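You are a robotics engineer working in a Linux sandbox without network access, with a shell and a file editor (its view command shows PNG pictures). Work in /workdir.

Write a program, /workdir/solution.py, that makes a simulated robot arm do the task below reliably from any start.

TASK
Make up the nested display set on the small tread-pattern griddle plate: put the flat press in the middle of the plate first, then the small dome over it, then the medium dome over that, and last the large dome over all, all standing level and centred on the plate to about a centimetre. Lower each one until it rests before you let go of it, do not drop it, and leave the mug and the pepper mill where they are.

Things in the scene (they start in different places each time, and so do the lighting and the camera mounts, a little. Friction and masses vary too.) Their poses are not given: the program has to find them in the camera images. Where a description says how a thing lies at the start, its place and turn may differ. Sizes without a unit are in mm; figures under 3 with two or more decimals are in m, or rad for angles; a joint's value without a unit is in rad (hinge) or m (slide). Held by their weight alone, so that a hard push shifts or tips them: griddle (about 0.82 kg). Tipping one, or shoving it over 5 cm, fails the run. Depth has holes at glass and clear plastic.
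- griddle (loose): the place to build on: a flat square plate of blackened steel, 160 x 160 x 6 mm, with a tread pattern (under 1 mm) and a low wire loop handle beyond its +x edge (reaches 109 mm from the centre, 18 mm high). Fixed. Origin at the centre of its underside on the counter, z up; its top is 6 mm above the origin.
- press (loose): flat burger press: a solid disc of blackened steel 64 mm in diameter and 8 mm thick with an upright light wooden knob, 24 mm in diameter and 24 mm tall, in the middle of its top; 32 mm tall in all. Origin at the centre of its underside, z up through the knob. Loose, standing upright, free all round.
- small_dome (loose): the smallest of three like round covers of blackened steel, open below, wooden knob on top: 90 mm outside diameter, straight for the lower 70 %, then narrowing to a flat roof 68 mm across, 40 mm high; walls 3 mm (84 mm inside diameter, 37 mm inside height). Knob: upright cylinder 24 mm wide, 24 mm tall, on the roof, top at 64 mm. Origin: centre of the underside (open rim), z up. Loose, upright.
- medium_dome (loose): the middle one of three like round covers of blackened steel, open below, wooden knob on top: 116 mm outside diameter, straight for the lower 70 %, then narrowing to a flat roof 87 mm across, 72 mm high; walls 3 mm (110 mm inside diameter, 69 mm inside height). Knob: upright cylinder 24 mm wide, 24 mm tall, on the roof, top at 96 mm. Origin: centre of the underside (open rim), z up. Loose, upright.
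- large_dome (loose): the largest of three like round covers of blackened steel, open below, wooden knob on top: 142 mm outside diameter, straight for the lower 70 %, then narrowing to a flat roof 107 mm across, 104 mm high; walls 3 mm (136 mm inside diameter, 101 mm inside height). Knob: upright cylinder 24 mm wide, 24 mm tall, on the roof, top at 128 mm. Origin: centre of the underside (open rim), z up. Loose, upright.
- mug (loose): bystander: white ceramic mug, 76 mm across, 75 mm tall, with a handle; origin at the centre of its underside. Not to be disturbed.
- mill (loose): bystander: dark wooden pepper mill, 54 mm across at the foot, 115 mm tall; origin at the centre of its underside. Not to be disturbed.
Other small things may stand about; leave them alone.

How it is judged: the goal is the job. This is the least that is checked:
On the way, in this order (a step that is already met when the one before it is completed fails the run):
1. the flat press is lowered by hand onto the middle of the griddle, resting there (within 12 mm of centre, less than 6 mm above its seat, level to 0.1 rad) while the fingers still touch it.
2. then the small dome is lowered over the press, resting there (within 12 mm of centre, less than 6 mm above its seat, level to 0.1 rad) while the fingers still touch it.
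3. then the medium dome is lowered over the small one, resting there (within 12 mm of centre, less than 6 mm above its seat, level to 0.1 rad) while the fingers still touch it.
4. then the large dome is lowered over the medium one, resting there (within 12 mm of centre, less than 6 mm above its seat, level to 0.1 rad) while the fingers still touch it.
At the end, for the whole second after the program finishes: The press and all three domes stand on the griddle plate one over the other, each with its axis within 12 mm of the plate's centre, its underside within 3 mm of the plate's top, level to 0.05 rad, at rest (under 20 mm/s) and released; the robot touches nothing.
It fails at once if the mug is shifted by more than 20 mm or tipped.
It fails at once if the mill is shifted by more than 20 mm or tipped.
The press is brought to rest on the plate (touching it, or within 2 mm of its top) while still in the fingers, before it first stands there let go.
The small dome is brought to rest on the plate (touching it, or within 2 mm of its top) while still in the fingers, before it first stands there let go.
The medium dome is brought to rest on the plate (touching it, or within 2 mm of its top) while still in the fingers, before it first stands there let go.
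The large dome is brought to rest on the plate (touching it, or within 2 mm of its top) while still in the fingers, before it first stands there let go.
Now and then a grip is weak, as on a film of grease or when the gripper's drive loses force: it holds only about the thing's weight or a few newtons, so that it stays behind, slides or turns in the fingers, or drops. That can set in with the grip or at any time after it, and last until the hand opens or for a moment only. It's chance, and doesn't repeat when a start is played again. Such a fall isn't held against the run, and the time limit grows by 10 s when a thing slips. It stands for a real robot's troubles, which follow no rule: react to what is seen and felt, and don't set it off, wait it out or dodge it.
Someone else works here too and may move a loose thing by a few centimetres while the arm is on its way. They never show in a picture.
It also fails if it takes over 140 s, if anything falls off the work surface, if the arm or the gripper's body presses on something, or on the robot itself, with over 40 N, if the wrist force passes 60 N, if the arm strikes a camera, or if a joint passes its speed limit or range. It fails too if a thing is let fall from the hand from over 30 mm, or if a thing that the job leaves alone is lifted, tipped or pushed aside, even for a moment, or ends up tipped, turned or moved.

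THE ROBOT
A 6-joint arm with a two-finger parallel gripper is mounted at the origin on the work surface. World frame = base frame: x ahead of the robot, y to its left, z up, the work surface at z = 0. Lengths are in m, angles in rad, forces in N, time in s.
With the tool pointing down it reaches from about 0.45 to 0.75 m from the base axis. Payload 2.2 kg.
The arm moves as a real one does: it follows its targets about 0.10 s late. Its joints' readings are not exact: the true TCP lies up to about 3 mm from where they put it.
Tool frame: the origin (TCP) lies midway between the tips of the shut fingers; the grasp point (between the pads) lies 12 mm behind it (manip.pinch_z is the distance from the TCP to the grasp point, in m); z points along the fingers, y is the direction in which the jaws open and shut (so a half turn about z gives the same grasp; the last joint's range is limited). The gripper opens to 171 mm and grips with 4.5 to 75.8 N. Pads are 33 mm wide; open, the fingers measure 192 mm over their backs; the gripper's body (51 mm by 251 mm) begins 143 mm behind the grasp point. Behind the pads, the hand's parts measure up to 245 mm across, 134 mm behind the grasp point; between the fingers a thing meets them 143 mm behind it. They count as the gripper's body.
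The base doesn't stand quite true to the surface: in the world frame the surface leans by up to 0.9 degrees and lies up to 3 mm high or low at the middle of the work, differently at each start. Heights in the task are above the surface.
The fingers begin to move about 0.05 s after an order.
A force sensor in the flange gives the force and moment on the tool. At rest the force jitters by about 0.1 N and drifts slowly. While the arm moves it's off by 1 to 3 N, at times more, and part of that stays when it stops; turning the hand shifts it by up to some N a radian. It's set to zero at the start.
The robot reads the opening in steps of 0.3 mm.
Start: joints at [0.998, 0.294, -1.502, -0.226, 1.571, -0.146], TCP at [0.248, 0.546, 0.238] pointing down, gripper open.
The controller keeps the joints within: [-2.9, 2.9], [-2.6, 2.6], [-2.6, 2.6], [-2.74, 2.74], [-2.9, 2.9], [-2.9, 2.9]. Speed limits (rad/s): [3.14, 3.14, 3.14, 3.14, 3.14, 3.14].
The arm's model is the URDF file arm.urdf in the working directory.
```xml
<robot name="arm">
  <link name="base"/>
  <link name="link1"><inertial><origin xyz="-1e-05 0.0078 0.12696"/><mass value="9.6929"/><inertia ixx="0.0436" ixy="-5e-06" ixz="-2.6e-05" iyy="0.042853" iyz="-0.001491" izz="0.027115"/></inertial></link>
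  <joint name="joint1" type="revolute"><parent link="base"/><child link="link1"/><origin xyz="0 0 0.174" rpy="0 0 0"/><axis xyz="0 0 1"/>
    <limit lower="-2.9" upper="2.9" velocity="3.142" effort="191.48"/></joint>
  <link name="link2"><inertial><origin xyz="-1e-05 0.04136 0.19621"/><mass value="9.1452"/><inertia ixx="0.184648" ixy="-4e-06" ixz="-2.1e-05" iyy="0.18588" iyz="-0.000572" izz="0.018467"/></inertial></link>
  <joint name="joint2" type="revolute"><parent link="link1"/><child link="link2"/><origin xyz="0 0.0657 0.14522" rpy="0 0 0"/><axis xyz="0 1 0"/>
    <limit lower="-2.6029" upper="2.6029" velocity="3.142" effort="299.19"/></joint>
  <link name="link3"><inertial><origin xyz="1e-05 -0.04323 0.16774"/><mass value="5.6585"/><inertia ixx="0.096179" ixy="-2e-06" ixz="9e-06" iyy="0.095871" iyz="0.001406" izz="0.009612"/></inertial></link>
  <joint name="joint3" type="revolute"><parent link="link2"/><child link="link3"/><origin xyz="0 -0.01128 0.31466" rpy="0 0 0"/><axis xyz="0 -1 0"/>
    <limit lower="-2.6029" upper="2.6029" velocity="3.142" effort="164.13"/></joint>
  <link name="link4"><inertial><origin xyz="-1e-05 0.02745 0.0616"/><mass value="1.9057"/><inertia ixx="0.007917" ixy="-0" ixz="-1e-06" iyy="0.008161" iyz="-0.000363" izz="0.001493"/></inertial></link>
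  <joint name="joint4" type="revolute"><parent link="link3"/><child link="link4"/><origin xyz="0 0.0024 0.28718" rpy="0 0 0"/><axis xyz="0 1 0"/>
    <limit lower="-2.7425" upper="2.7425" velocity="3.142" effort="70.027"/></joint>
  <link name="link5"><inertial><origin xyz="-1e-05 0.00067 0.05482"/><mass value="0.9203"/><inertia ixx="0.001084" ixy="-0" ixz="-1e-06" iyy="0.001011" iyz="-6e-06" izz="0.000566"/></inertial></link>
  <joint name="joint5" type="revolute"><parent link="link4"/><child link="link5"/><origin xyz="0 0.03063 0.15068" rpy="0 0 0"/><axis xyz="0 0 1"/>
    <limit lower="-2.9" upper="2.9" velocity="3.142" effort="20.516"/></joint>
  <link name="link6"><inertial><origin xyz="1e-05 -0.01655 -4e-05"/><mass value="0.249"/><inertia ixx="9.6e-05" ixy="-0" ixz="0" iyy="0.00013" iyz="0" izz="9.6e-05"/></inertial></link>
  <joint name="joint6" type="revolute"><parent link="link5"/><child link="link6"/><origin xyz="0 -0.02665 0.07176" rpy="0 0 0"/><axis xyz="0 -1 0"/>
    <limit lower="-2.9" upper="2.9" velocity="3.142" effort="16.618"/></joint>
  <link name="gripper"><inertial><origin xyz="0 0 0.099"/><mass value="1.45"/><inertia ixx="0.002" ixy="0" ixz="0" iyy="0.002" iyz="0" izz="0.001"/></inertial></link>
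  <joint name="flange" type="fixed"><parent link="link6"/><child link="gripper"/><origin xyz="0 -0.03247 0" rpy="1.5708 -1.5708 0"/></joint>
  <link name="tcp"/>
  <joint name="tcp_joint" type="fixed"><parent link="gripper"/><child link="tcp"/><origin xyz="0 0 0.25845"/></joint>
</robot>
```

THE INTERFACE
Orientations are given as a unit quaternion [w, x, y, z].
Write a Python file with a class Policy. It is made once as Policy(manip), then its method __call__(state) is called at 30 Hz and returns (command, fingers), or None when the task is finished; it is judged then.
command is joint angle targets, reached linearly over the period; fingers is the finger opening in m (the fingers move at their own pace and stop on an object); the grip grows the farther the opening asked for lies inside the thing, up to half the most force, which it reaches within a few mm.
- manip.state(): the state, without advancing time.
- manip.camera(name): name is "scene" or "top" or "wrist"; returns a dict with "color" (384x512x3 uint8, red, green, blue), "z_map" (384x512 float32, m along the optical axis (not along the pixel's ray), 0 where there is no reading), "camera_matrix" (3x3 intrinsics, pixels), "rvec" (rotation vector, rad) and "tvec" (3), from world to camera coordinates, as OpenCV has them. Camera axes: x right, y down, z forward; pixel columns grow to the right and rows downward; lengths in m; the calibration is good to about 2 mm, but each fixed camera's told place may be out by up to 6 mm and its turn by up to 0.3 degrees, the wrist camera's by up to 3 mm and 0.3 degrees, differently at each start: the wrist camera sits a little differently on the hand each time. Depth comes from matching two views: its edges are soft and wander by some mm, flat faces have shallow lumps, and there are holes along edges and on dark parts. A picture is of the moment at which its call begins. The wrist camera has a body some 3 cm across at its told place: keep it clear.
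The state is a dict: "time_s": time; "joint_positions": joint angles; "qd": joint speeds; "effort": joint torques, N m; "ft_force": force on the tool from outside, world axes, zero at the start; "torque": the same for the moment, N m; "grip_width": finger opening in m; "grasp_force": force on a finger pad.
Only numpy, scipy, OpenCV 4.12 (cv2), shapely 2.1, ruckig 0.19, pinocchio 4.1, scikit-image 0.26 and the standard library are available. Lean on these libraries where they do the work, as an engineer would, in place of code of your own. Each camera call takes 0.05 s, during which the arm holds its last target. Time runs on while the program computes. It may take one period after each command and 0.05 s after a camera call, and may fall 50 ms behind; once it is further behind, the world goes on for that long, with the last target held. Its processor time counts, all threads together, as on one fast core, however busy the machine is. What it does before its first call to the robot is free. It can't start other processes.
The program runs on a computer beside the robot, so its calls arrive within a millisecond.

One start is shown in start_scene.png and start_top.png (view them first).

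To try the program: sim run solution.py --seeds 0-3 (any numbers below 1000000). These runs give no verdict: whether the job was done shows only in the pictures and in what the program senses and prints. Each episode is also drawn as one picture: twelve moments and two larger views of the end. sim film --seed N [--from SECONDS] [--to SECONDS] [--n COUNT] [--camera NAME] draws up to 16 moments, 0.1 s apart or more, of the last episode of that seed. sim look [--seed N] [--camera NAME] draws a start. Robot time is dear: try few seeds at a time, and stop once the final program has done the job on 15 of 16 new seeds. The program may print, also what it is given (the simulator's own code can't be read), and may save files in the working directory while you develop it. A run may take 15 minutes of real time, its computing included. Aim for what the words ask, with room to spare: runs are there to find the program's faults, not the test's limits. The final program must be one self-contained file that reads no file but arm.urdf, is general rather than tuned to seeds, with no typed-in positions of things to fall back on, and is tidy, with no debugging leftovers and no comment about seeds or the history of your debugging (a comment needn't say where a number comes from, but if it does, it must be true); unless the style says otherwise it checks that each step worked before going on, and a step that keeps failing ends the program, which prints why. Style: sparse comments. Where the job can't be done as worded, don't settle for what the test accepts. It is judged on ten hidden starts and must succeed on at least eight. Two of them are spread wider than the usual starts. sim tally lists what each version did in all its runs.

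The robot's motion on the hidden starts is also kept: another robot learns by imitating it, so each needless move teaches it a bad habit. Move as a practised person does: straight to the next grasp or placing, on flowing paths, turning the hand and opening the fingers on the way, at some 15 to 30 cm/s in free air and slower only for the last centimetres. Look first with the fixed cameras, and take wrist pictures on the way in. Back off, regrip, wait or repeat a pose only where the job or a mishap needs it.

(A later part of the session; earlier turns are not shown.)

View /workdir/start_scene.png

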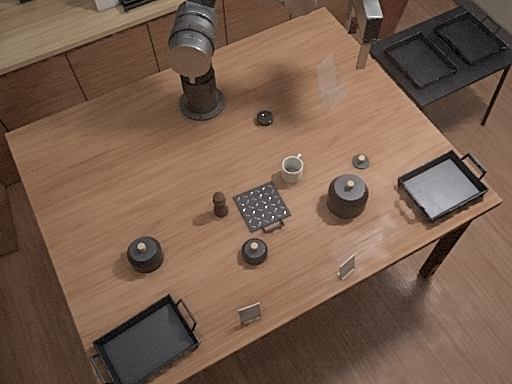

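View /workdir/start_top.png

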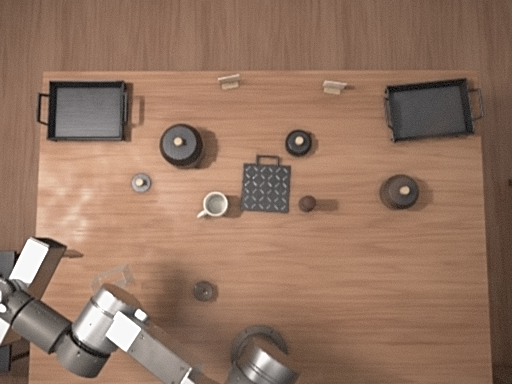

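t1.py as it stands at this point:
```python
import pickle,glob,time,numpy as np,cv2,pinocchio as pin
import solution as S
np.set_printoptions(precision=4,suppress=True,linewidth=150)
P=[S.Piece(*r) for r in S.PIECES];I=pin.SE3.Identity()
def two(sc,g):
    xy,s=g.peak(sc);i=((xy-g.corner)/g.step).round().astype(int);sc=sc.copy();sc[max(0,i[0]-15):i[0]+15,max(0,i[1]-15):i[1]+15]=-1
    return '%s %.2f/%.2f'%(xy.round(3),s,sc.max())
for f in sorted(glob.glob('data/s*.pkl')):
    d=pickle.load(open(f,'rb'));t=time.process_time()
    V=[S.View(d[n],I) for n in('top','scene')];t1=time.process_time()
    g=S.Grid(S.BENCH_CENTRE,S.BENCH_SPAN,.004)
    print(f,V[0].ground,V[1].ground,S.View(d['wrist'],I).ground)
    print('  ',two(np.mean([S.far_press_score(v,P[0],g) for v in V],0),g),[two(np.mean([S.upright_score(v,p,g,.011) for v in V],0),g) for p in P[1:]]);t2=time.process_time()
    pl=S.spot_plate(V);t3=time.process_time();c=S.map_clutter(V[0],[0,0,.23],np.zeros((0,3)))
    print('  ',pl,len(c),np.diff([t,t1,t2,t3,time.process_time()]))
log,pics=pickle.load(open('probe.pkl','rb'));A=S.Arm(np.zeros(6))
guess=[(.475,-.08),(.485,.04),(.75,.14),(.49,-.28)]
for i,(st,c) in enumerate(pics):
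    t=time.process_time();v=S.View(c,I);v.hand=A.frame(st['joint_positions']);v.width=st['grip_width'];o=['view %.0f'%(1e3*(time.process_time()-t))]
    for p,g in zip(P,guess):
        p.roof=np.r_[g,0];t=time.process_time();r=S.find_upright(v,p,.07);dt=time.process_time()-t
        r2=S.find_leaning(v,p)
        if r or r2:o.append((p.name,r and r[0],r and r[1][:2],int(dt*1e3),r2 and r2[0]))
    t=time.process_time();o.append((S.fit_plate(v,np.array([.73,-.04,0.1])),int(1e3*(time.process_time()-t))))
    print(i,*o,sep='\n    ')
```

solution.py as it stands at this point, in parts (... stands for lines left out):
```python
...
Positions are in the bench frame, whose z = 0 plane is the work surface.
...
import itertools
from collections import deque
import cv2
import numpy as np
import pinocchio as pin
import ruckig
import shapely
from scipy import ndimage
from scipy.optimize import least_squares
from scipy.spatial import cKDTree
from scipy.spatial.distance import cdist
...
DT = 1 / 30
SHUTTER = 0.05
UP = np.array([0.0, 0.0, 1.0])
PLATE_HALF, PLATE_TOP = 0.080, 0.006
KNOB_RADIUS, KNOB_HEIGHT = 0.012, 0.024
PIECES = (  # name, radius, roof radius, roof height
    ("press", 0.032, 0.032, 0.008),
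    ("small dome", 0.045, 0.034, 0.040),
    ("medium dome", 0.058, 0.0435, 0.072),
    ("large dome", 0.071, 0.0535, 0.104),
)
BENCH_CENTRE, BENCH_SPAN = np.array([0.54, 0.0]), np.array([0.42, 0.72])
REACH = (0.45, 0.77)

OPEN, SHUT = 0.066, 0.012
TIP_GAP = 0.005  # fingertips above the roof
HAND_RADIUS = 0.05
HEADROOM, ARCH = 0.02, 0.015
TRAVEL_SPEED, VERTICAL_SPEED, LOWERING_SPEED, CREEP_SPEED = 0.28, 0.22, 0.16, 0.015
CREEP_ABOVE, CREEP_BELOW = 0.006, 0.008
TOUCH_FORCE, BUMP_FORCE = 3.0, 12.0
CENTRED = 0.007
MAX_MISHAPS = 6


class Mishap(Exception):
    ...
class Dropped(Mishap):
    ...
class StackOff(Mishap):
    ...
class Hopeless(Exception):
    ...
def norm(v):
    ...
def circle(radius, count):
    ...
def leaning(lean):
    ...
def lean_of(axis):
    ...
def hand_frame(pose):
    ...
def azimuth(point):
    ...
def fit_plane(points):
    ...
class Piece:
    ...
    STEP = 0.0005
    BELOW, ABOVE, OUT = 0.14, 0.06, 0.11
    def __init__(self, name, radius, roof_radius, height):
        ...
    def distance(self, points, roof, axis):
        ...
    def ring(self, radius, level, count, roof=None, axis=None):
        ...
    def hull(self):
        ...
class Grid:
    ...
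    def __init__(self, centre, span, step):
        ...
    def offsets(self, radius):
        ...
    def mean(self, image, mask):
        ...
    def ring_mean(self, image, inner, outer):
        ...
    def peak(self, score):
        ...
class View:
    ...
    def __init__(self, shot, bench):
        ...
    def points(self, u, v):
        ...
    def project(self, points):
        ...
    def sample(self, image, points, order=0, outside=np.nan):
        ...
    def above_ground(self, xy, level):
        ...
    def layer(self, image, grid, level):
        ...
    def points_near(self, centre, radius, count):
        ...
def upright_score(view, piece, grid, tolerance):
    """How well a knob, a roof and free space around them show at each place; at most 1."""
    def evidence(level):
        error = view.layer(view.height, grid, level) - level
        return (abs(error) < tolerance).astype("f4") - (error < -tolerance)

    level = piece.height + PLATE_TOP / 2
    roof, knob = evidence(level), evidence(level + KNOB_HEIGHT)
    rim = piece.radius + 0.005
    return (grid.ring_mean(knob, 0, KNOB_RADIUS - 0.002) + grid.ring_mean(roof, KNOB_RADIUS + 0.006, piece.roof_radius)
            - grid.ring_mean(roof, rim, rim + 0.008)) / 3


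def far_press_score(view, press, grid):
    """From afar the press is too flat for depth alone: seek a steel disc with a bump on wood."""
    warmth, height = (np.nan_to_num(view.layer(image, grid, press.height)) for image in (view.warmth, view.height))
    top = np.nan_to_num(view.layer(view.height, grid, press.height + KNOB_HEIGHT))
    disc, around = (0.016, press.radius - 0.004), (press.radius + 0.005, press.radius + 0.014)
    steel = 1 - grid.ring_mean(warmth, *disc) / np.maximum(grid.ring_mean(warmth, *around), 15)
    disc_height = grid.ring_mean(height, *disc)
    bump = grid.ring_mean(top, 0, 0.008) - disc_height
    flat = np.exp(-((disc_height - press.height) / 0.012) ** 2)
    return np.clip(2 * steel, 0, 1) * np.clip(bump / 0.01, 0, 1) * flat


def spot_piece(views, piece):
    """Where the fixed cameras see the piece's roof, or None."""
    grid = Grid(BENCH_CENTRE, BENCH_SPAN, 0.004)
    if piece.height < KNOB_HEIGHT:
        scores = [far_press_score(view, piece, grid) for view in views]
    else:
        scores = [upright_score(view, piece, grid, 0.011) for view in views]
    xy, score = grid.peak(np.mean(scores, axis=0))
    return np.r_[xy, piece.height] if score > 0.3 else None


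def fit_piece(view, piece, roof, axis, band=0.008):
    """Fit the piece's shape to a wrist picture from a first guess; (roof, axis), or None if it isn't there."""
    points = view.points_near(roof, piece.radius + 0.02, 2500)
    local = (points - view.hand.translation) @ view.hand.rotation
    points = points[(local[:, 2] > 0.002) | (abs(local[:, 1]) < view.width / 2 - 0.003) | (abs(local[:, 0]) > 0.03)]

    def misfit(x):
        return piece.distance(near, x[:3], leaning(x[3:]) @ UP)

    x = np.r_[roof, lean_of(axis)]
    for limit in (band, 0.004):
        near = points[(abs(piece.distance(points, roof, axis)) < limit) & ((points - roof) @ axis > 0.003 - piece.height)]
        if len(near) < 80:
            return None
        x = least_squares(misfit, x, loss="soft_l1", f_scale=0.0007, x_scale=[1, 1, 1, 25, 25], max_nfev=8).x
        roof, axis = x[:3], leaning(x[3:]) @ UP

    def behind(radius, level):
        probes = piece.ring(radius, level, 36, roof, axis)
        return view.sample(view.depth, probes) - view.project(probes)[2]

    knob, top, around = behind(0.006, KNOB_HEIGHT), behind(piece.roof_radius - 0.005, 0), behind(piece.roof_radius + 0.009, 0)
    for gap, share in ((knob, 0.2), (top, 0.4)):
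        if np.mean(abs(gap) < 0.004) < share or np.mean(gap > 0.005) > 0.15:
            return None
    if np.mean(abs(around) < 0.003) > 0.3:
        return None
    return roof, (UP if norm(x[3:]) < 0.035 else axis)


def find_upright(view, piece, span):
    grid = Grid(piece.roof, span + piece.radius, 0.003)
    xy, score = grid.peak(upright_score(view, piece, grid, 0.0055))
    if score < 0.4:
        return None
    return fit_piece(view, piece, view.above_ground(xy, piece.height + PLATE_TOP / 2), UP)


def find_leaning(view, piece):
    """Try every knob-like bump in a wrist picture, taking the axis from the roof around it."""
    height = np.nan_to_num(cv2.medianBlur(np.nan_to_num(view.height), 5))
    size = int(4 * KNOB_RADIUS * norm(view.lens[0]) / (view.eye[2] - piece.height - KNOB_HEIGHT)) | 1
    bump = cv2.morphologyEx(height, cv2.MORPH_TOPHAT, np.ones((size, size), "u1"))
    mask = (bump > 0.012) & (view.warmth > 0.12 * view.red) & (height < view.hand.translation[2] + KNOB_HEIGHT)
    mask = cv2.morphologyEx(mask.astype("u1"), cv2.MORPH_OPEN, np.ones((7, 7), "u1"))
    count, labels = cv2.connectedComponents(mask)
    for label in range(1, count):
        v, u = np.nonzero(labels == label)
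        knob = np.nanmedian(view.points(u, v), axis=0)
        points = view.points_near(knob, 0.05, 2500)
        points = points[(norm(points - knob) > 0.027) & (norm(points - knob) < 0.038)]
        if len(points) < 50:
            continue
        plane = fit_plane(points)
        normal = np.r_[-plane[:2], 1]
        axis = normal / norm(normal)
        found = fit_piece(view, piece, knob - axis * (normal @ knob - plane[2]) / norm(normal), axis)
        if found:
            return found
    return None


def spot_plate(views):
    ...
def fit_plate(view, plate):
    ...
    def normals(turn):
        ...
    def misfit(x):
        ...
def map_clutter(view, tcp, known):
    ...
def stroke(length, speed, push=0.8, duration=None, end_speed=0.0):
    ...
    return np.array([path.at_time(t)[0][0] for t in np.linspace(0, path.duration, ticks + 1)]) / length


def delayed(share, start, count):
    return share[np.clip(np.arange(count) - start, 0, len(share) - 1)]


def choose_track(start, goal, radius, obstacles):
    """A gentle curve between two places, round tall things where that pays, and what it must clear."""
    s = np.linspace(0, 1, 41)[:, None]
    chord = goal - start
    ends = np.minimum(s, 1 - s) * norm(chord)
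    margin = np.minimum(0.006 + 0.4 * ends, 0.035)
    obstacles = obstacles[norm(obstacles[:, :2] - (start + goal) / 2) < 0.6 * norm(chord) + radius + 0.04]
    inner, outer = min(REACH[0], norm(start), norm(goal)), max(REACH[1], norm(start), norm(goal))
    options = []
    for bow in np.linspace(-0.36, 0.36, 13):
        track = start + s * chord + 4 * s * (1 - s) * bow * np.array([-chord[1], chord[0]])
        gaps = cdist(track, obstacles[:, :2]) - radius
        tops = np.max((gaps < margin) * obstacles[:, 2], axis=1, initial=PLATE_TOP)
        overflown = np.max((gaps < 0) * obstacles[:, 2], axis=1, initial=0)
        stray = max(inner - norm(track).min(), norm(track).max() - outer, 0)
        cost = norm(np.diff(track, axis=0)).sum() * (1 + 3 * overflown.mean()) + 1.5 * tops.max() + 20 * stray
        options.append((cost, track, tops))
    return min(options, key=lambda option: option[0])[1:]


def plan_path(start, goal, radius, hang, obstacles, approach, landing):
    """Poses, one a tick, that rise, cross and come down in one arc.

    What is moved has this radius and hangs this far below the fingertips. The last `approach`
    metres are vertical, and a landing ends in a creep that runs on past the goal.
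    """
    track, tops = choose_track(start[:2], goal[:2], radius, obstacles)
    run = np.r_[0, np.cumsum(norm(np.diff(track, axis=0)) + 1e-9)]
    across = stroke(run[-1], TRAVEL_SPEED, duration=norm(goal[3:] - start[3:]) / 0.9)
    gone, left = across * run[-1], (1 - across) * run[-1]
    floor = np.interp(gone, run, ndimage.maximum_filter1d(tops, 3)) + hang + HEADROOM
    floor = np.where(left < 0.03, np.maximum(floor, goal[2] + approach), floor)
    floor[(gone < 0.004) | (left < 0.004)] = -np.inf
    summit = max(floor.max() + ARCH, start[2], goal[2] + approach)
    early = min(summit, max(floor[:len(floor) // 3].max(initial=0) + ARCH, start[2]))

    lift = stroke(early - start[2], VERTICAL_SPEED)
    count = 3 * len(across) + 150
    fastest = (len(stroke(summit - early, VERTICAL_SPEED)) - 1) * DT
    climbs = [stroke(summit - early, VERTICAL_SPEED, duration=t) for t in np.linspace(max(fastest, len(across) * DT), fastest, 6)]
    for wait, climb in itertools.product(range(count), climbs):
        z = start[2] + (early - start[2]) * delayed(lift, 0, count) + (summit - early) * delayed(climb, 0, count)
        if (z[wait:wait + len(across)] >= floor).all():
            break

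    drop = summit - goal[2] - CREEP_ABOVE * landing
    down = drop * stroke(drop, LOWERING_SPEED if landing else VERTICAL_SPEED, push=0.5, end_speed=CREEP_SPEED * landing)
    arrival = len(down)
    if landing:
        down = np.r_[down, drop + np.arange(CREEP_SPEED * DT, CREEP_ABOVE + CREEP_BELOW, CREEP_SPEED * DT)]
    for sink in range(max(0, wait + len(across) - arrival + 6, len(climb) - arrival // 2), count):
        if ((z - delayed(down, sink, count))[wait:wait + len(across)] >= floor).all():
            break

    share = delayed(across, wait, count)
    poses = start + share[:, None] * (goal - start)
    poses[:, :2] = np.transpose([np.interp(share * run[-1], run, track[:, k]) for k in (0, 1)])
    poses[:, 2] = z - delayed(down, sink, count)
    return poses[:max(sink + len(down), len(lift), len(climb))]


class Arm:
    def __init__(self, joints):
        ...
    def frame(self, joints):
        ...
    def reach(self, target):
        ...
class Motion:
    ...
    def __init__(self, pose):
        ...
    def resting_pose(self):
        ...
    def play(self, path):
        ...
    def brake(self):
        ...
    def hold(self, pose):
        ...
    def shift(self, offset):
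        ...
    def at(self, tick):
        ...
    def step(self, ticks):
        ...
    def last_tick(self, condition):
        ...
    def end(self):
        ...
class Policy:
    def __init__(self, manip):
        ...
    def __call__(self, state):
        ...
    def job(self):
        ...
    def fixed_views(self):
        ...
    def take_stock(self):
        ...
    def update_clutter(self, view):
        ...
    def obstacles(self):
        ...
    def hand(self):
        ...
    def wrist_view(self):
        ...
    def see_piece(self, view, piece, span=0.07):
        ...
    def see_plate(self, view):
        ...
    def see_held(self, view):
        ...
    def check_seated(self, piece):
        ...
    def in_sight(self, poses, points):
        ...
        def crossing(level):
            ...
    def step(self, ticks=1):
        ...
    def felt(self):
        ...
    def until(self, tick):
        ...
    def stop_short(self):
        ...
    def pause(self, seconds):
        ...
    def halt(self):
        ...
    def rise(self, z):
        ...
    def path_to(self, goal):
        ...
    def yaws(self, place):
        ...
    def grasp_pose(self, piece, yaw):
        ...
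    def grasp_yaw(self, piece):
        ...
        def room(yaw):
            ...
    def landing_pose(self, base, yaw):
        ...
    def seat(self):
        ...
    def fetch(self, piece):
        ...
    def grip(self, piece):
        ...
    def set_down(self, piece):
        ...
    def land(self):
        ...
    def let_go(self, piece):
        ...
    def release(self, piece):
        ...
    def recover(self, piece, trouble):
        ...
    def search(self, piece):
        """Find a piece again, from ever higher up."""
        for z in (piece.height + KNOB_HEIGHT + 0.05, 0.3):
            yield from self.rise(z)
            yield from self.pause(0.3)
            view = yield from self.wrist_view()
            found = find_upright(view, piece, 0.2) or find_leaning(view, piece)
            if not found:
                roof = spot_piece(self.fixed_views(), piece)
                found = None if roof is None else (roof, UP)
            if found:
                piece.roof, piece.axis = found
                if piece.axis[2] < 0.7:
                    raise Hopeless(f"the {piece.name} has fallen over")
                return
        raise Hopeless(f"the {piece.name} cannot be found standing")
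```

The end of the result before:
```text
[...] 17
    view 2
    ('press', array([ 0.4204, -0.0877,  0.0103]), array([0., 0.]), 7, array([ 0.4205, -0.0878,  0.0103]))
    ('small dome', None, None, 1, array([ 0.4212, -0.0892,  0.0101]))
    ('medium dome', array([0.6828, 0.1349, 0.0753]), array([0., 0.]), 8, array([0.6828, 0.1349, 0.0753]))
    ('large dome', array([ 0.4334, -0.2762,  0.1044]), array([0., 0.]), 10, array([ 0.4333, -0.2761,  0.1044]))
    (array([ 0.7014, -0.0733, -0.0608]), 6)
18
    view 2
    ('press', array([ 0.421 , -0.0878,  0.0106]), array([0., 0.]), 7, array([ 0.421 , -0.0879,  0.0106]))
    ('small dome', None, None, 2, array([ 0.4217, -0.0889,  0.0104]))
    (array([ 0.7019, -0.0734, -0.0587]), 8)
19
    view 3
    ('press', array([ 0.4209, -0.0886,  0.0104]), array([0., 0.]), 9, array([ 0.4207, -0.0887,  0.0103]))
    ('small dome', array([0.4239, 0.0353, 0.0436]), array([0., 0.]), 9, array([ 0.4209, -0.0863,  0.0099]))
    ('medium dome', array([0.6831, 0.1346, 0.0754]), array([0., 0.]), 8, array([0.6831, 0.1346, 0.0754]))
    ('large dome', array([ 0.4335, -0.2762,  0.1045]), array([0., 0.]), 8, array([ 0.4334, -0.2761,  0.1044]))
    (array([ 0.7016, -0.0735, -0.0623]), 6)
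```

```bash
cd /workdir; python - <<'E'
s=open('solution.py').read()
def R(a,b):
    global s
    assert s.count(a)==1,a
    s=s.replace(a,b)
R('''    return (grid.ring_mean(knob, 0, KNOB_RADIUS - 0.002) + grid.ring_mean(roof, KNOB_RADIUS + 0.006, piece.roof_radius)
            - grid.ring_mean(roof, rim, rim + 0.008)) / 3
''','''    top = grid.ring_mean(roof, KNOB_RADIUS + 0.006, piece.roof_radius)
    free = -grid.ring_mean(roof, rim, rim + 0.008)
    return np.maximum(top, 0) * np.maximum(free, 0) * (3 + grid.ring_mean(knob, 0, KNOB_RADIUS - 0.002)) / 4
''')
R('''(np.nan_to_num(view.layer(image, grid, press.height)) for image in (view.warmth, view.height))
    top = np.nan_to_num(view.layer(view.height, grid, press.height + KNOB_HEIGHT))
''','''(np.nan_to_num(view.layer(image, grid, press.height)) for image in (view.warmth, view.height))
    top = np.nan_to_num(view.layer(view.height, grid, press.height + KNOB_HEIGHT))
''')
R('''    flat = np.exp(-((disc_height - press.height) / 0.012) ** 2)
    return np.clip(2 * steel, 0, 1) * np.clip(bump / 0.01, 0, 1) * flat
''','''    flat = grid.ring_mean(abs(height - press.height) < 0.011, *disc) * grid.ring_mean(abs(height) < 0.011, *around)
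    return np.clip(2 * steel, 0, 1) * np.clip(bump / 0.01, 0, 1) * flat ** 2
''')
R("if score > 0.3 else None","if score > 0.25 else None")
R("    if score < 0.4:\n","    if score < 0.1:\n")
R('''    if np.mean(abs(around) < 0.003) > 0.3:
        return None
''','''    sunk = view.above_ground(roof[:2], piece.height)[2] - roof[2] > 0.006
    if sunk or np.mean(abs(around) < 0.003) > 0.3:
        return None
''')
R('def find_leaning(view, piece):','def find_leaning(view, piece, others):')
R('''        if found:
            return found
    return None
''','''        if found and all(norm(found[0] - other.roof) > 0.015 for other in others):
            return found
    return None
''')
R("find_leaning(view, piece)\n","find_leaning(view, piece, [p for p in self.pieces if p is not piece])\n")
open('solution.py','w').write(s)
E
sed -i 's/find_leaning(v,p)/find_leaning(v,p,[])/' t1.py; python t1.py | grep -v -e view -e None,\ 1\)
cat > t2.py <<'E'
import pickle,glob,time,numpy as np,cv2,pinocchio as pin
import solution as S
np.set_printoptions(precision=0,suppress=True,linewidth=170)
P=[S.Piece(*r) for r in S.PIECES];I=pin.SE3.Identity();rows=[]
for f in sorted(glob.glob('data/s*.pkl')):
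    d=pickle.load(open(f,'rb'));V=[S.View(d[n],I) for n in('top','scene')]
    for p in P:p.roof=S.spot_piece(V,p)
    pl=S.spot_plate(V);c=S.map_clutter(V[0],[0,0,.23],np.zeros((0,3)))
    for p in P:c=c[S.norm(c[:,:2]-p.roof[:2])>p.radius+.018]
    im=cv2.resize(d['top']['color'][...,::-1],None,fx=1.3,fy=1.3);g=np.full((300,im.shape[1],3),255,'u1')
    def px(p):u,v,_=V[0].project(p);return (np.c_[u,v]*1.3).astype('i4')
    for q in px(c):cv2.circle(im,tuple(map(int,q)),1,(0,255,255),-1)
    x=0;st=np.array([.248,.546,.238,1.14,0,0])
    for k,p in enumerate(P):
        for held in (0,1):
            ob=np.concatenate([c]+[o.hull() for o in P if not(held and o is p)])
            goal=np.r_[pl[:2],p.height+.011,S.azimuth(pl),0,0] if held else np.r_[p.roof+[0,0,.005],S.azimuth(p.roof),0,0]
            t=time.process_time()
            path=S.plan_path(st,goal,max(p.radius,.035),p.height+.005,ob,.03,True) if held else S.plan_path(st,goal,.05,0,ob,.059,False)
            dt=time.process_time()-t;st=goal
            col=(0,0,255) if held else (255,0,0)
            cv2.polylines(im,[px(path[:,:3]*[1,1,0])],0,col)
            run=np.r_[0,np.cumsum(S.norm(np.diff(path[:,:2],axis=0)))]
            cv2.polylines(g,[np.c_[(run+x%2*.85)*380+8,72*(k+1)-(path[:,2]-held*(p.height+.005))*380].astype('i4')],0,col);x+=1
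            print('%.1fs %.0fms v%.2f'%(len(path)/30,dt*1e3,S.norm(np.diff(path[:,:3],axis=0)).max()*30),end=' | ')
        p.roof=np.r_[pl[:2],p.height+.006]
    print();rows.append(np.vstack([im[70:400],g]))
cv2.imwrite('m.png',np.vstack([np.hstack(rows[:3]),np.hstack(rows[3:6])]))
E
python t2.py
```

View /workdir/m.png

```text
data/s0_1360.pkl [0.0054 0.0105 0.0014] [ 0.0036  0.0153 -0.0038] [ 0.0063  0.0056 -0.001 ]
   [0.492 0.204] 0.76/0.49 ['[ 0.4   -0.204] 0.65/0.09', '[ 0.504 -0.396] 0.75/0.09', '[0.652 0.28 ] 0.75/0.00']
   [ 0.72    0.     -0.3142] 1096 [0.0039 0.0763 0.0632 0.003 ]
data/s1_1364.pkl [ 0.0137  0.0016 -0.006 ] [ 0.0159  0.0024 -0.0095] [ 0.0139  0.0002 -0.0064]
   [ 0.488 -0.328] 0.86/0.47 ['[0.412 0.444] 0.63/0.07', '[0.572 0.32 ] 0.68/0.08', '[0.528 0.12 ] 0.74/0.00']
   [ 0.435 -0.065  0.   ] 1078 [0.0046 0.0734 0.0631 0.0032]
data/s2_1358.pkl [-0.0143  0.0045  0.0041] [-0.0109  0.0018  0.0041] [-0.0123 -0.0057  0.0093]
   [ 0.548 -0.32 ] 0.83/0.40 ['[ 0.596 -0.16 ] 0.63/0.07', '[ 0.7   -0.028] 0.62/0.06', '[0.66 0.2 ] 0.60/0.00']
   [ 0.485   0.     -0.1571] 1075 [0.0044 0.0739 0.0601 0.0029]
data/s3_1356.pkl [-0.0018  0.0101  0.003 ] [-0.0046  0.0111  0.0151] [-0.0031  0.0053  0.0054]
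   [ 0.428 -0.08 ] 0.75/0.44 ['[0.432 0.04 ] 0.73/0.09', '[0.688 0.136] 0.78/0.07', '[ 0.44  -0.272] 0.84/0.00']
   [ 0.705 -0.07   0.   ] 1138 [0.0029 0.075  0.0672 0.0039]
data/s4_1915.pkl [-0.0108 -0.0024  0.0081] [-0.0103 -0.0015  0.0129] [-0.0088 -0.0078  0.0086]
   [0.572 0.164] 0.79/0.46 ['[ 0.716 -0.032] 0.81/0.10', '[0.404 0.444] 0.70/0.06', '[ 0.568 -0.216] 0.74/0.00']
   [0.62 0.33 0.  ] 1045 [0.0058 0.0776 0.0686 0.003 ]
data/s5_1921.pkl [-0.0099 -0.0021  0.0087] [-0.0092  0.0027  0.0083] [-0.0112 -0.0022  0.0113]
   [0.42 0.2 ] 0.82/0.46 ['[ 0.552 -0.288] 0.68/0.07', '[0.68  0.012] 0.64/0.06', '[ 0.668 -0.164] 0.64/0.00']
   [0.435 0.49  0.   ] 1119 [0.0036 0.0831 0.0692 0.0032]
data/s6_1918.pkl [-0.0012  0.0131 -0.0019] [-0.0029  0.0115  0.0006] [0.0014 0.009  0.0002]
   [0.6   0.208] 0.70/0.50 ['[ 0.42  -0.076] 0.80/0.08', '[0.544 0.336] 0.66/0.06', '[ 0.472 -0.352] 0.74/0.00']
   [ 0.63   -0.145  -0.3142] 1170 [0.0038 0.0779 0.066  0.0032]
data/s7_1924.pkl [ 0.0106  0.0113 -0.0059] [0.0039 0.0135 0.0063] [0.0081 0.0049 0.0008]
   [ 0.54 -0.18] 0.78/0.58 ['[0.46  0.412] 0.63/0.08', '[0.6   0.144] 0.82/0.09', '[0.412 0.108] 0.74/0.00']
   [ 0.71   -0.02    0.3142] 1096 [0.0037 0.0825 0.0656 0.0028]
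0
1
2
3
4
5
6
    ('press', array([ 0.4217, -0.0887,  0.0102]), array([0., 0.]), 8, array([ 0.4217, -0.0887,  0.0102]))
    ('small dome', array([0.4246, 0.0349, 0.0434]), array([0., 0.]), 8, array([0.4245, 0.035 , 0.0435]))
    ('medium dome', array([0.6841, 0.134 , 0.0752]), array([0., 0.]), 7, array([0.6841, 0.1343, 0.0752]))
    (array([ 0.7024, -0.0738, -0.0607]), 6)
7
    ('press', array([ 0.4206, -0.0881,  0.0104]), array([0., 0.]), 8, array([ 0.4205, -0.0879,  0.0105]))
    (array([ 0.7018, -0.0734, -0.0601]), 6)
8
    (array([ 0.7021, -0.0733, -0.0601]), 6)
9
    ('press', array([ 0.4203, -0.0882,  0.0103]), array([0., 0.]), 7, array([ 0.4205, -0.0886,  0.0104]))
    ('small dome', array([0.4237, 0.0351, 0.0434]), array([0., 0.]), 8, array([0.4236, 0.0351, 0.0434]))
    ('medium dome', array([0.683 , 0.1347, 0.0753]), array([0., 0.]), 8, array([0.683 , 0.1347, 0.0753]))
    ('large dome', array([ 0.4335, -0.2764,  0.1045]), array([0., 0.]), 9, array([ 0.4334, -0.2765,  0.1044]))
    (array([ 0.7016, -0.0736, -0.0638]), 7)
10
    ('medium dome', array([0.6846, 0.132 , 0.076 ]), array([0., 0.]), 8, array([0.6844, 0.1321, 0.0759]))
    (array([ 0.7036, -0.0749, -0.0631]), 6)
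11
    ('medium dome', array([0.6846, 0.1321, 0.076 ]), array([0., 0.]), 8, array([0.6846, 0.1321, 0.076 ]))
    (array([ 0.7036, -0.0749, -0.0656]), 5)
12
    ('medium dome', array([0.6849, 0.1318, 0.076 ]), array([0., 0.]), 9, array([0.6848, 0.1319, 0.0761]))
    (array([ 0.7037, -0.0747, -0.0626]), 6)
13
    ('medium dome', array([0.6852, 0.132 , 0.076 ]), array([0., 0.]), 8, array([0.6849, 0.1321, 0.076 ]))
    (array([ 0.7042, -0.0747, -0.055 ]), 6)
14
    ('medium dome', array([0.6851, 0.1321, 0.0759]), array([0., 0.]), 7, array([0.6851, 0.132 , 0.076 ]))
    (array([ 0.7036, -0.0746, -0.057 ]), 6)
15
    ('medium dome', array([0.6845, 0.132 , 0.0759]), array([0., 0.]), 8, array([0.6844, 0.132 , 0.0758]))
    (array([ 0.7036, -0.0754, -0.0606]), 5)
16
    ('press', array([ 0.4214, -0.0884,  0.0102]), array([0., 0.]), 7, array([ 0.4215, -0.0884,  0.0101]))
    ('small dome', array([0.4241, 0.0342, 0.0432]), array([0., 0.]), 8, array([0.4243, 0.0344, 0.0432]))
    ('medium dome', array([0.6837, 0.1342, 0.075 ]), array([0., 0.]), 8, array([0.6836, 0.1342, 0.075 ]))
    (array([ 0.7022, -0.0737, -0.0614]), 6)
17
    ('press', array([ 0.4204, -0.0877,  0.0103]), array([0., 0.]), 8, array([ 0.4205, -0.0878,  0.0103]))
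    ('medium dome', array([0.6828, 0.1349, 0.0753]), array([0., 0.]), 8, array([0.6828, 0.1349, 0.0753]))
    ('large dome', array([ 0.4334, -0.2762,  0.1044]), array([0., 0.]), 9, array([ 0.4333, -0.2761,  0.1044]))
    (array([ 0.7014, -0.0733, -0.0608]), 7)
18
    ('press', array([ 0.421 , -0.0878,  0.0106]), array([0., 0.]), 8, array([ 0.421 , -0.0879,  0.0106]))
    (array([ 0.7019, -0.0734, -0.0587]), 6)
19
    ('press', array([ 0.4209, -0.0886,  0.0104]), array([0., 0.]), 8, array([ 0.4207, -0.0887,  0.0103]))
    ('small dome', array([0.4239, 0.0353, 0.0436]), array([0., 0.]), 7, array([0.4238, 0.0353, 0.0436]))
    ('medium dome', array([0.6831, 0.1346, 0.0754]), array([0., 0.]), 9, array([0.6831, 0.1346, 0.0754]))
    ('large dome', array([ 0.4335, -0.2762,  0.1045]), array([0., 0.]), 9, array([ 0.4334, -0.2761,  0.1044]))
    (array([ 0.7016, -0.0735, -0.0623]), 8)
2.9s 3ms v0.29 | 2.9s 2ms v0.28 | 2.5s 2ms v0.31 | 3.3s 2ms v0.28 | 2.8s 3ms v0.31 | 3.7s 2ms v0.33 | 2.2s 3ms v0.31 | 3.3s 2ms v0.38 | 
4.8s 3ms v0.29 | 2.8s 2ms v0.28 | 3.1s 2ms v0.34 | 3.8s 2ms v0.43 | 2.7s 3ms v0.31 | 3.8s 3ms v0.34 | 1.9s 2ms v0.31 | 3.0s 2ms v0.38 | 
4.7s 3ms v0.29 | 3.0s 2ms v0.30 | 1.9s 3ms v0.30 | 2.6s 2ms v0.28 | 1.9s 3ms v0.31 | 2.8s 2ms v0.34 | 2.1s 2ms v0.31 | 3.2s 2ms v0.39 | 
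3.9s 2ms v0.29 | 2.8s 2ms v0.28 | 2.2s 2ms v0.30 | 3.0s 2ms v0.27 | 1.9s 2ms v0.31 | 2.8s 2ms v0.34 | 2.4s 2ms v0.31 | 3.5s 2ms v0.38 | 
3.3s 2ms v0.29 | 2.4s 2ms v0.27 | 2.5s 2ms v0.31 | 3.3s 2ms v0.28 | 2.0s 2ms v0.31 | 2.9s 2ms v0.34 | 3.1s 2ms v0.31 | 4.2s 2ms v0.38 | 
2.8s 2ms v0.29 | 2.8s 2ms v0.28 | 3.9s 3ms v0.38 | 5.0s 4ms v0.32 | 3.1s 3ms v0.31 | 4.1s 3ms v0.32 | 3.6s 3ms v0.31 | 4.7s 3ms v0.39 | 
3.2s 2ms v0.29 | 3.3s 3ms v0.31 | 2.0s 2ms v0.30 | 2.7s 2ms v0.27 | 3.0s 2ms v0.30 | 4.0s 2ms v0.32 | 2.1s 2ms v0.31 | 3.2s 2ms v0.38 | 
4.6s 3ms v0.29 | 2.6s 2ms v0.28 | 3.1s 3ms v0.29 | 4.1s 3ms v0.28 | 1.9s 2ms v0.31 | 2.8s 2ms v0.34 | 2.3s 2ms v0.31 | 3.4s 2ms v0.38 |
```

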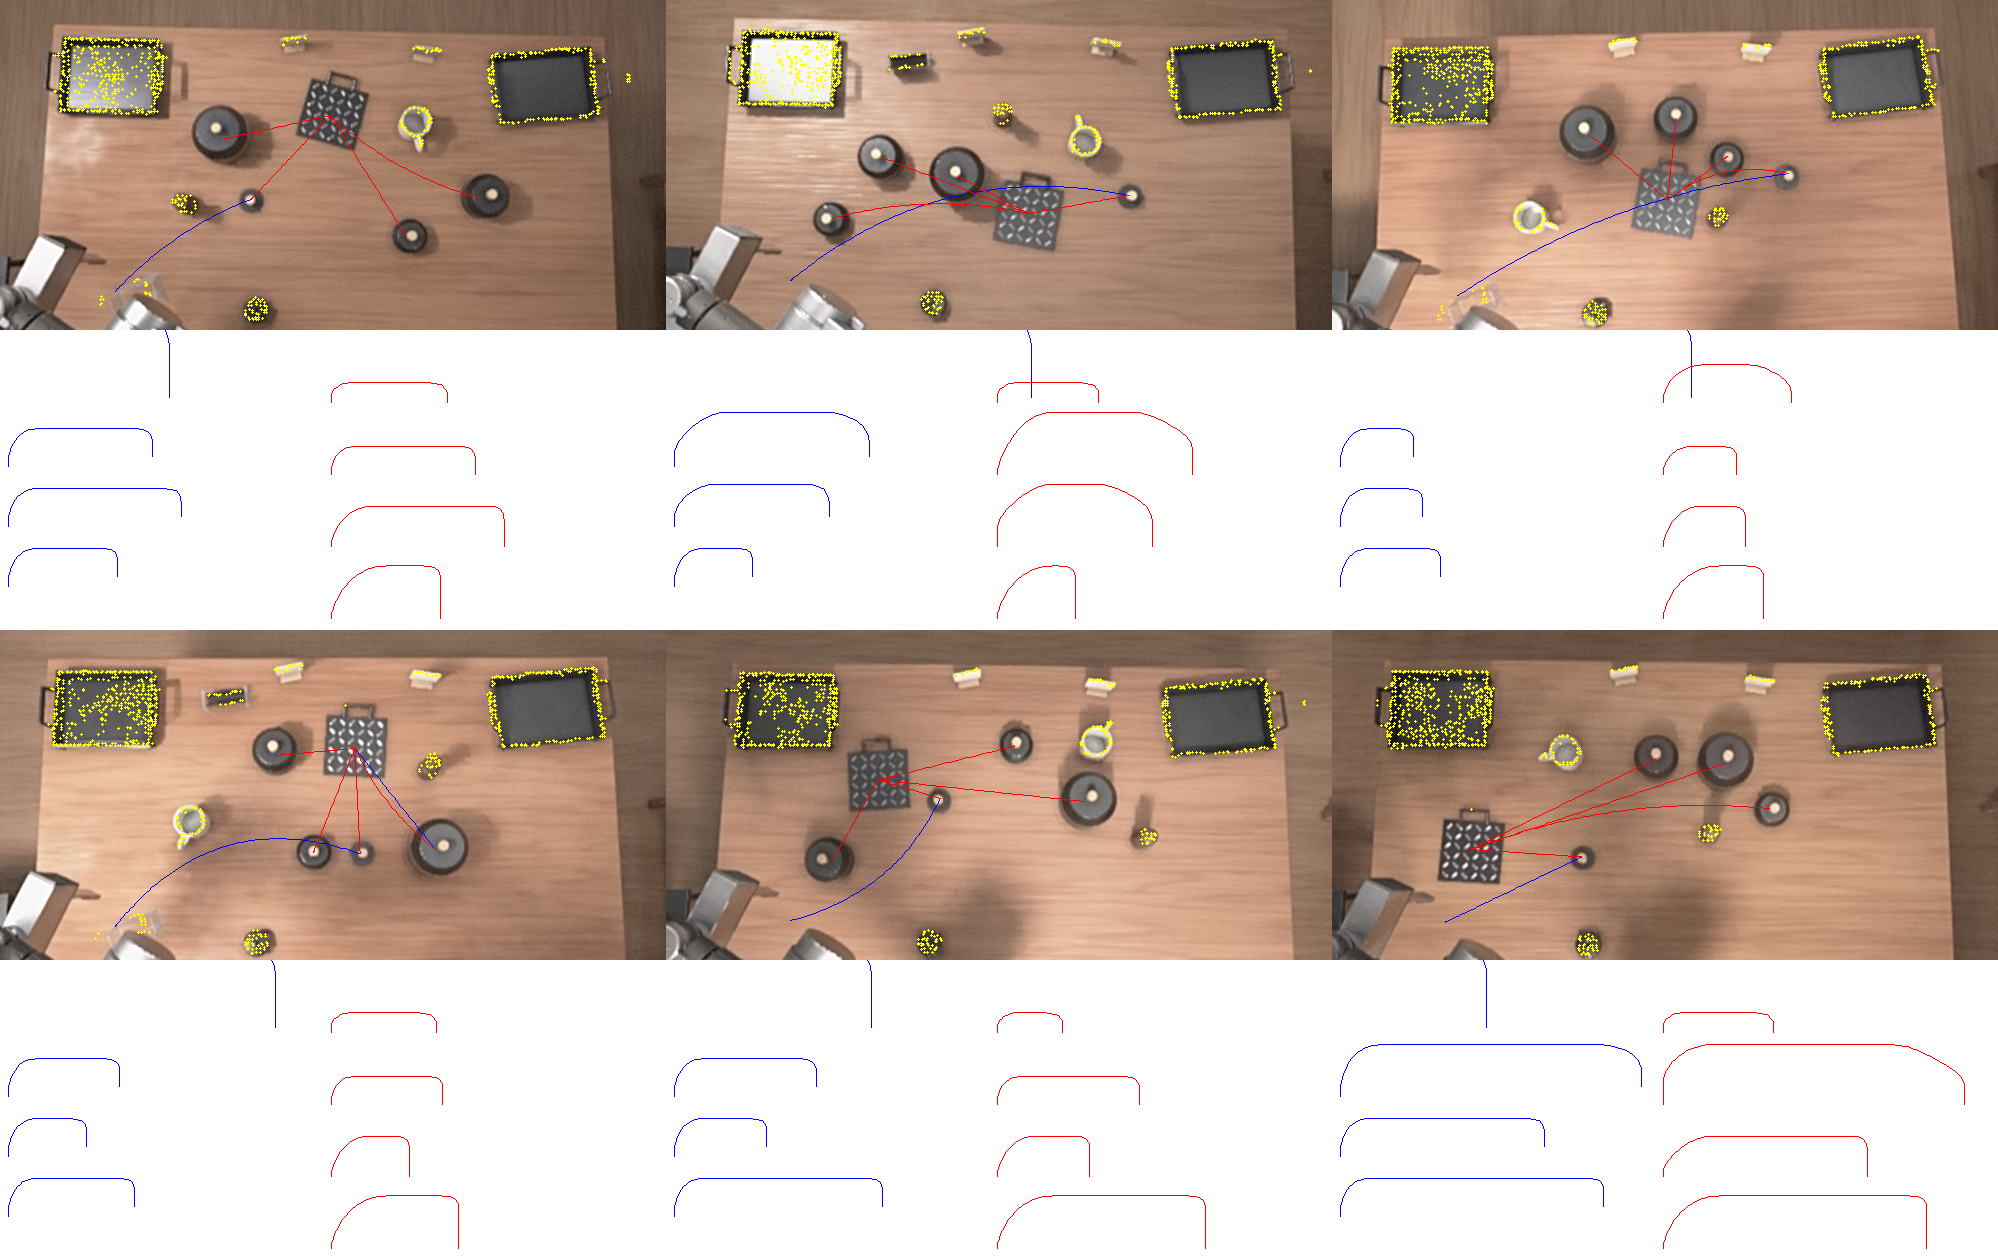

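```bash
cd /workdir; cat > ed.py <<'E'
s=open('solution.py').read()
def R(a,b):
    global s
    assert s.count(a)==1,(s.count(a),a)
    s=s.replace(a,b)
    open('solution.py','w').write(s)
E
python - <<'E'
exec(open('ed.py').read())
R('def choose_track(start, goal, radius, obstacles):','def choose_track(start, goal, radius, obstacles, free_height, loaded):')
R("(1 + 3 * overflown.mean()) + 1.5 * tops.max() + 20 * stray","(1 + 3 * loaded * overflown.mean()) + 20 * stray\n        cost += (2.0 if loaded else 1.0) * max(tops.max() - free_height, 0)")
R("choose_track(start[:2], goal[:2], radius, obstacles)","choose_track(start[:2], goal[:2], radius, obstacles,\n                               max(start[2], goal[2] + approach) - hang - HEADROOM, landing)")
R('''    return poses[:max(sink + len(down), len(lift), len(climb))]
''','''    return capped(poses[:max(sink + len(down), len(lift), len(climb))])
''')
R('''def choose_track''','''def capped(poses):
    """The same path, eased off wherever its strokes add up to too much speed."""
    stretch = np.maximum(norm(np.diff(poses[:, :3], axis=0)) / (DT * TOP_SPEED), 1)
    clock = np.r_[0, np.cumsum(ndimage.gaussian_filter1d(stretch, 1.5))]
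    return np.transpose([np.interp(np.arange(clock[-1] + 1), clock, column) for column in poses.T])


def choose_track''')
R("TRAVEL_SPEED, VERTICAL_SPEED, LOWERING_SPEED, CREEP_SPEED = 0.28, 0.22, 0.16, 0.015","TOP_SPEED, TRAVEL_SPEED, VERTICAL_SPEED, LOWERING_SPEED, CREEP_SPEED = 0.29, 0.28, 0.22, 0.17, 0.015")
E
cat > t3.py <<'E'
import pickle,glob,time,numpy as np,cv2,pinocchio as pin
import solution as S
P=S.Piece(*S.PIECES[0]);I=pin.SE3.Identity()
for f in sorted(glob.glob('data/s*.pkl')):
    d=pickle.load(open(f,'rb'));V=[S.View(d[n],I) for n in('top','scene')]
    g=S.Grid(S.BENCH_CENTRE,S.BENCH_SPAN,.004);A=[S.far_press_score(v,P,g) for v in V];sc=np.mean(A,0);o=[]
    for k in range(4):
        xy,s=g.peak(sc);i=((xy-g.corner)/g.step).round().astype(int);sc[max(0,i[0]-15):i[0]+15,max(0,i[1]-15):i[1]+15]=-1
        o.append('%s %.2f %.2f'%(xy.round(2),A[0][tuple(i)],A[1][tuple(i)]))
    print(o)
E
python t3.py
cat > tail.py <<'E'


import os, pickle
_P = Policy
class _M:
    def __init__(s, m, log): s.m, s.log = m, log
    def camera(s, n):
        c = s.m.camera(n); s.log['pics'].append((n, s.log['t'][-1][0]['time_s'] if s.log['t'] else 0, c)); return c
    def state(s): return s.m.state()
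class Policy(_P):
    def __init__(s, m):
        s.log = dict(pics=[], t=[], ev=[]); super().__init__(_M(m, s.log))
    def ev(s, *a): s.log['ev'].append((s.state['time_s'],) + a)
    def see_piece(s, v, p, *a):
        old = p.roof; r = super().see_piece(v, p, *a)
        s.ev('piece', p.name, r, p.roof * 1e3, (p.roof - old) * 1e3, p.axis[:2] * 1e3, 'offplate', (p.roof[:2] - s.plate[:2]) * 1e3, (p.roof[2] - p.height - s.plate_z) * 1e3); return r
    def see_plate(s, v):
        old = s.plate; r = super().see_plate(v); s.ev('plate', r, s.plate * 1e3, (s.plate - old) * 1e3); return r
    def see_held(s, v):
        old = s.grasp; super().see_held(v); s.ev('held', s.grasp is not old, s.grasp[0] * 1e3, s.grasp[1][:2] * 1e3)
    def stop_short(s):
        s.ev('stop', s.felt(), (s.hand().translation[2] - (s.motion.path[-1, 2] + CREEP_BELOW + s.motion.offset.target_position[2])) * 1e3); super().stop_short()
    def __call__(s, st):
        try: r = super().__call__(st)
        except Exception:
            import traceback; traceback.print_exc(); r = None
        if r is None:
            s.log['bench'] = s.bench.homogeneous
            key = '%.2f_%.2f' % tuple(s.pieces[3].home[:2])
            print('key', key); pickle.dump(s.log, open(f'/workdir/logs/{key}.pkl', 'wb'))
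        else: s.log['t'].append((st, s.motion.pose.copy(), s.hand().translation.copy(), s.fingers, s.held and s.held.name))
        return r
E
cat > ev.py <<'E'
import pickle,sys,numpy as np
np.set_printoptions(precision=1,suppress=True,linewidth=200)
L=pickle.load(open(f'logs/{sys.argv[1]}.pkl','rb'))
if len(sys.argv)==2:
    for e in L['ev']: print('%.2f'%e[0],*[round(float(x),1) if isinstance(x,float) else x for x in e[1:]])
else:
    for st,p,h,f,held in L['t']:
        if float(sys.argv[2])<=st['time_s']<=float(sys.argv[3]): print('%.2f'%st['time_s'],p[:3]*1e3,h*1e3,st['ft_force'],'w %.1f f %.1f'%(st['grip_width']*1e3,st['grasp_force']),f,held)
E
cat > go.sh <<'E'
cat solution.py tail.py > dbg.py; sim run dbg.py --seeds $1
E
mkdir -p logs; sh go.sh 0-1
```

```text
['[0.49 0.2 ] 0.97 0.55', '[ 0.9  -0.64] 0.20 0.78', '[ 0.74 -0.07] 0.37 0.41', '[ 0.64 -0.04] 0.31 0.34']
['[ 0.49 -0.33] 0.90 0.83', '[ 0.71 -0.54] 0.41 0.53', '[ 0.72 -0.63] 0.28 0.51', '[ 0.91 -0.65] 0.04 0.70']
['[ 0.55 -0.32] 0.86 0.79', '[ 0.9  -0.59] 0.00 0.80', '[0.56 0.04] 0.39 0.29', '[ 0.78 -0.56] 0.33 0.32']
['[ 0.43 -0.08] 0.92 0.57', '[ 0.89 -0.64] 0.07 0.81', '[0.83 0.24] 0.28 0.21', '[ 0.88 -0.47] 0.34 0.15']
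['[0.57 0.16] 0.98 0.60', '[ 0.89 -0.59] 0.13 0.78', '[ 0.84 -0.68] 0.17 0.52', '[ 0.7  -0.48] 0.39 0.30']
['[0.42 0.2 ] 0.98 0.65', '[ 0.9  -0.61] 0.12 0.81', '[ 0.86 -0.69] 0.14 0.41', '[ 0.7  -0.48] 0.22 0.32']
['[0.6  0.21] 0.83 0.56', '[ 0.89 -0.64] 0.31 0.70', '[ 0.7  -0.48] 0.27 0.47', '[ 0.72 -0.6 ] 0.19 0.50']
['[ 0.54 -0.18] 0.94 0.61', '[ 0.89 -0.62] 0.37 0.80', '[ 0.7  -0.48] 0.38 0.35', '[ 0.72 -0.62] 0.34 0.38']
seed 0: ran (26.37 s, 0.11 s of it while the program computed)
  peaks (forces smoothed over 0.04 s; joint_speed as a share of its limit): {'wrist_N': 8.22, 'joint_speed': 0.46}
  printed:
    done: the set is nested on the plate
    key 0.43_-0.27
seed 1: ran (26.28 s, 0.17 s of it while the program computed)
  peaks (forces smoothed over 0.04 s; joint_speed as a share of its limit): {'wrist_N': 8.73, 'joint_speed': 0.42}
  printed:
    done: the set is nested on the plate
    key 0.66_0.19
seed 0 drawn, picture: /workdir/pics/film_11_0.png
seed 1 drawn, picture: /workdir/pics/film_11_1.png
2 run
```

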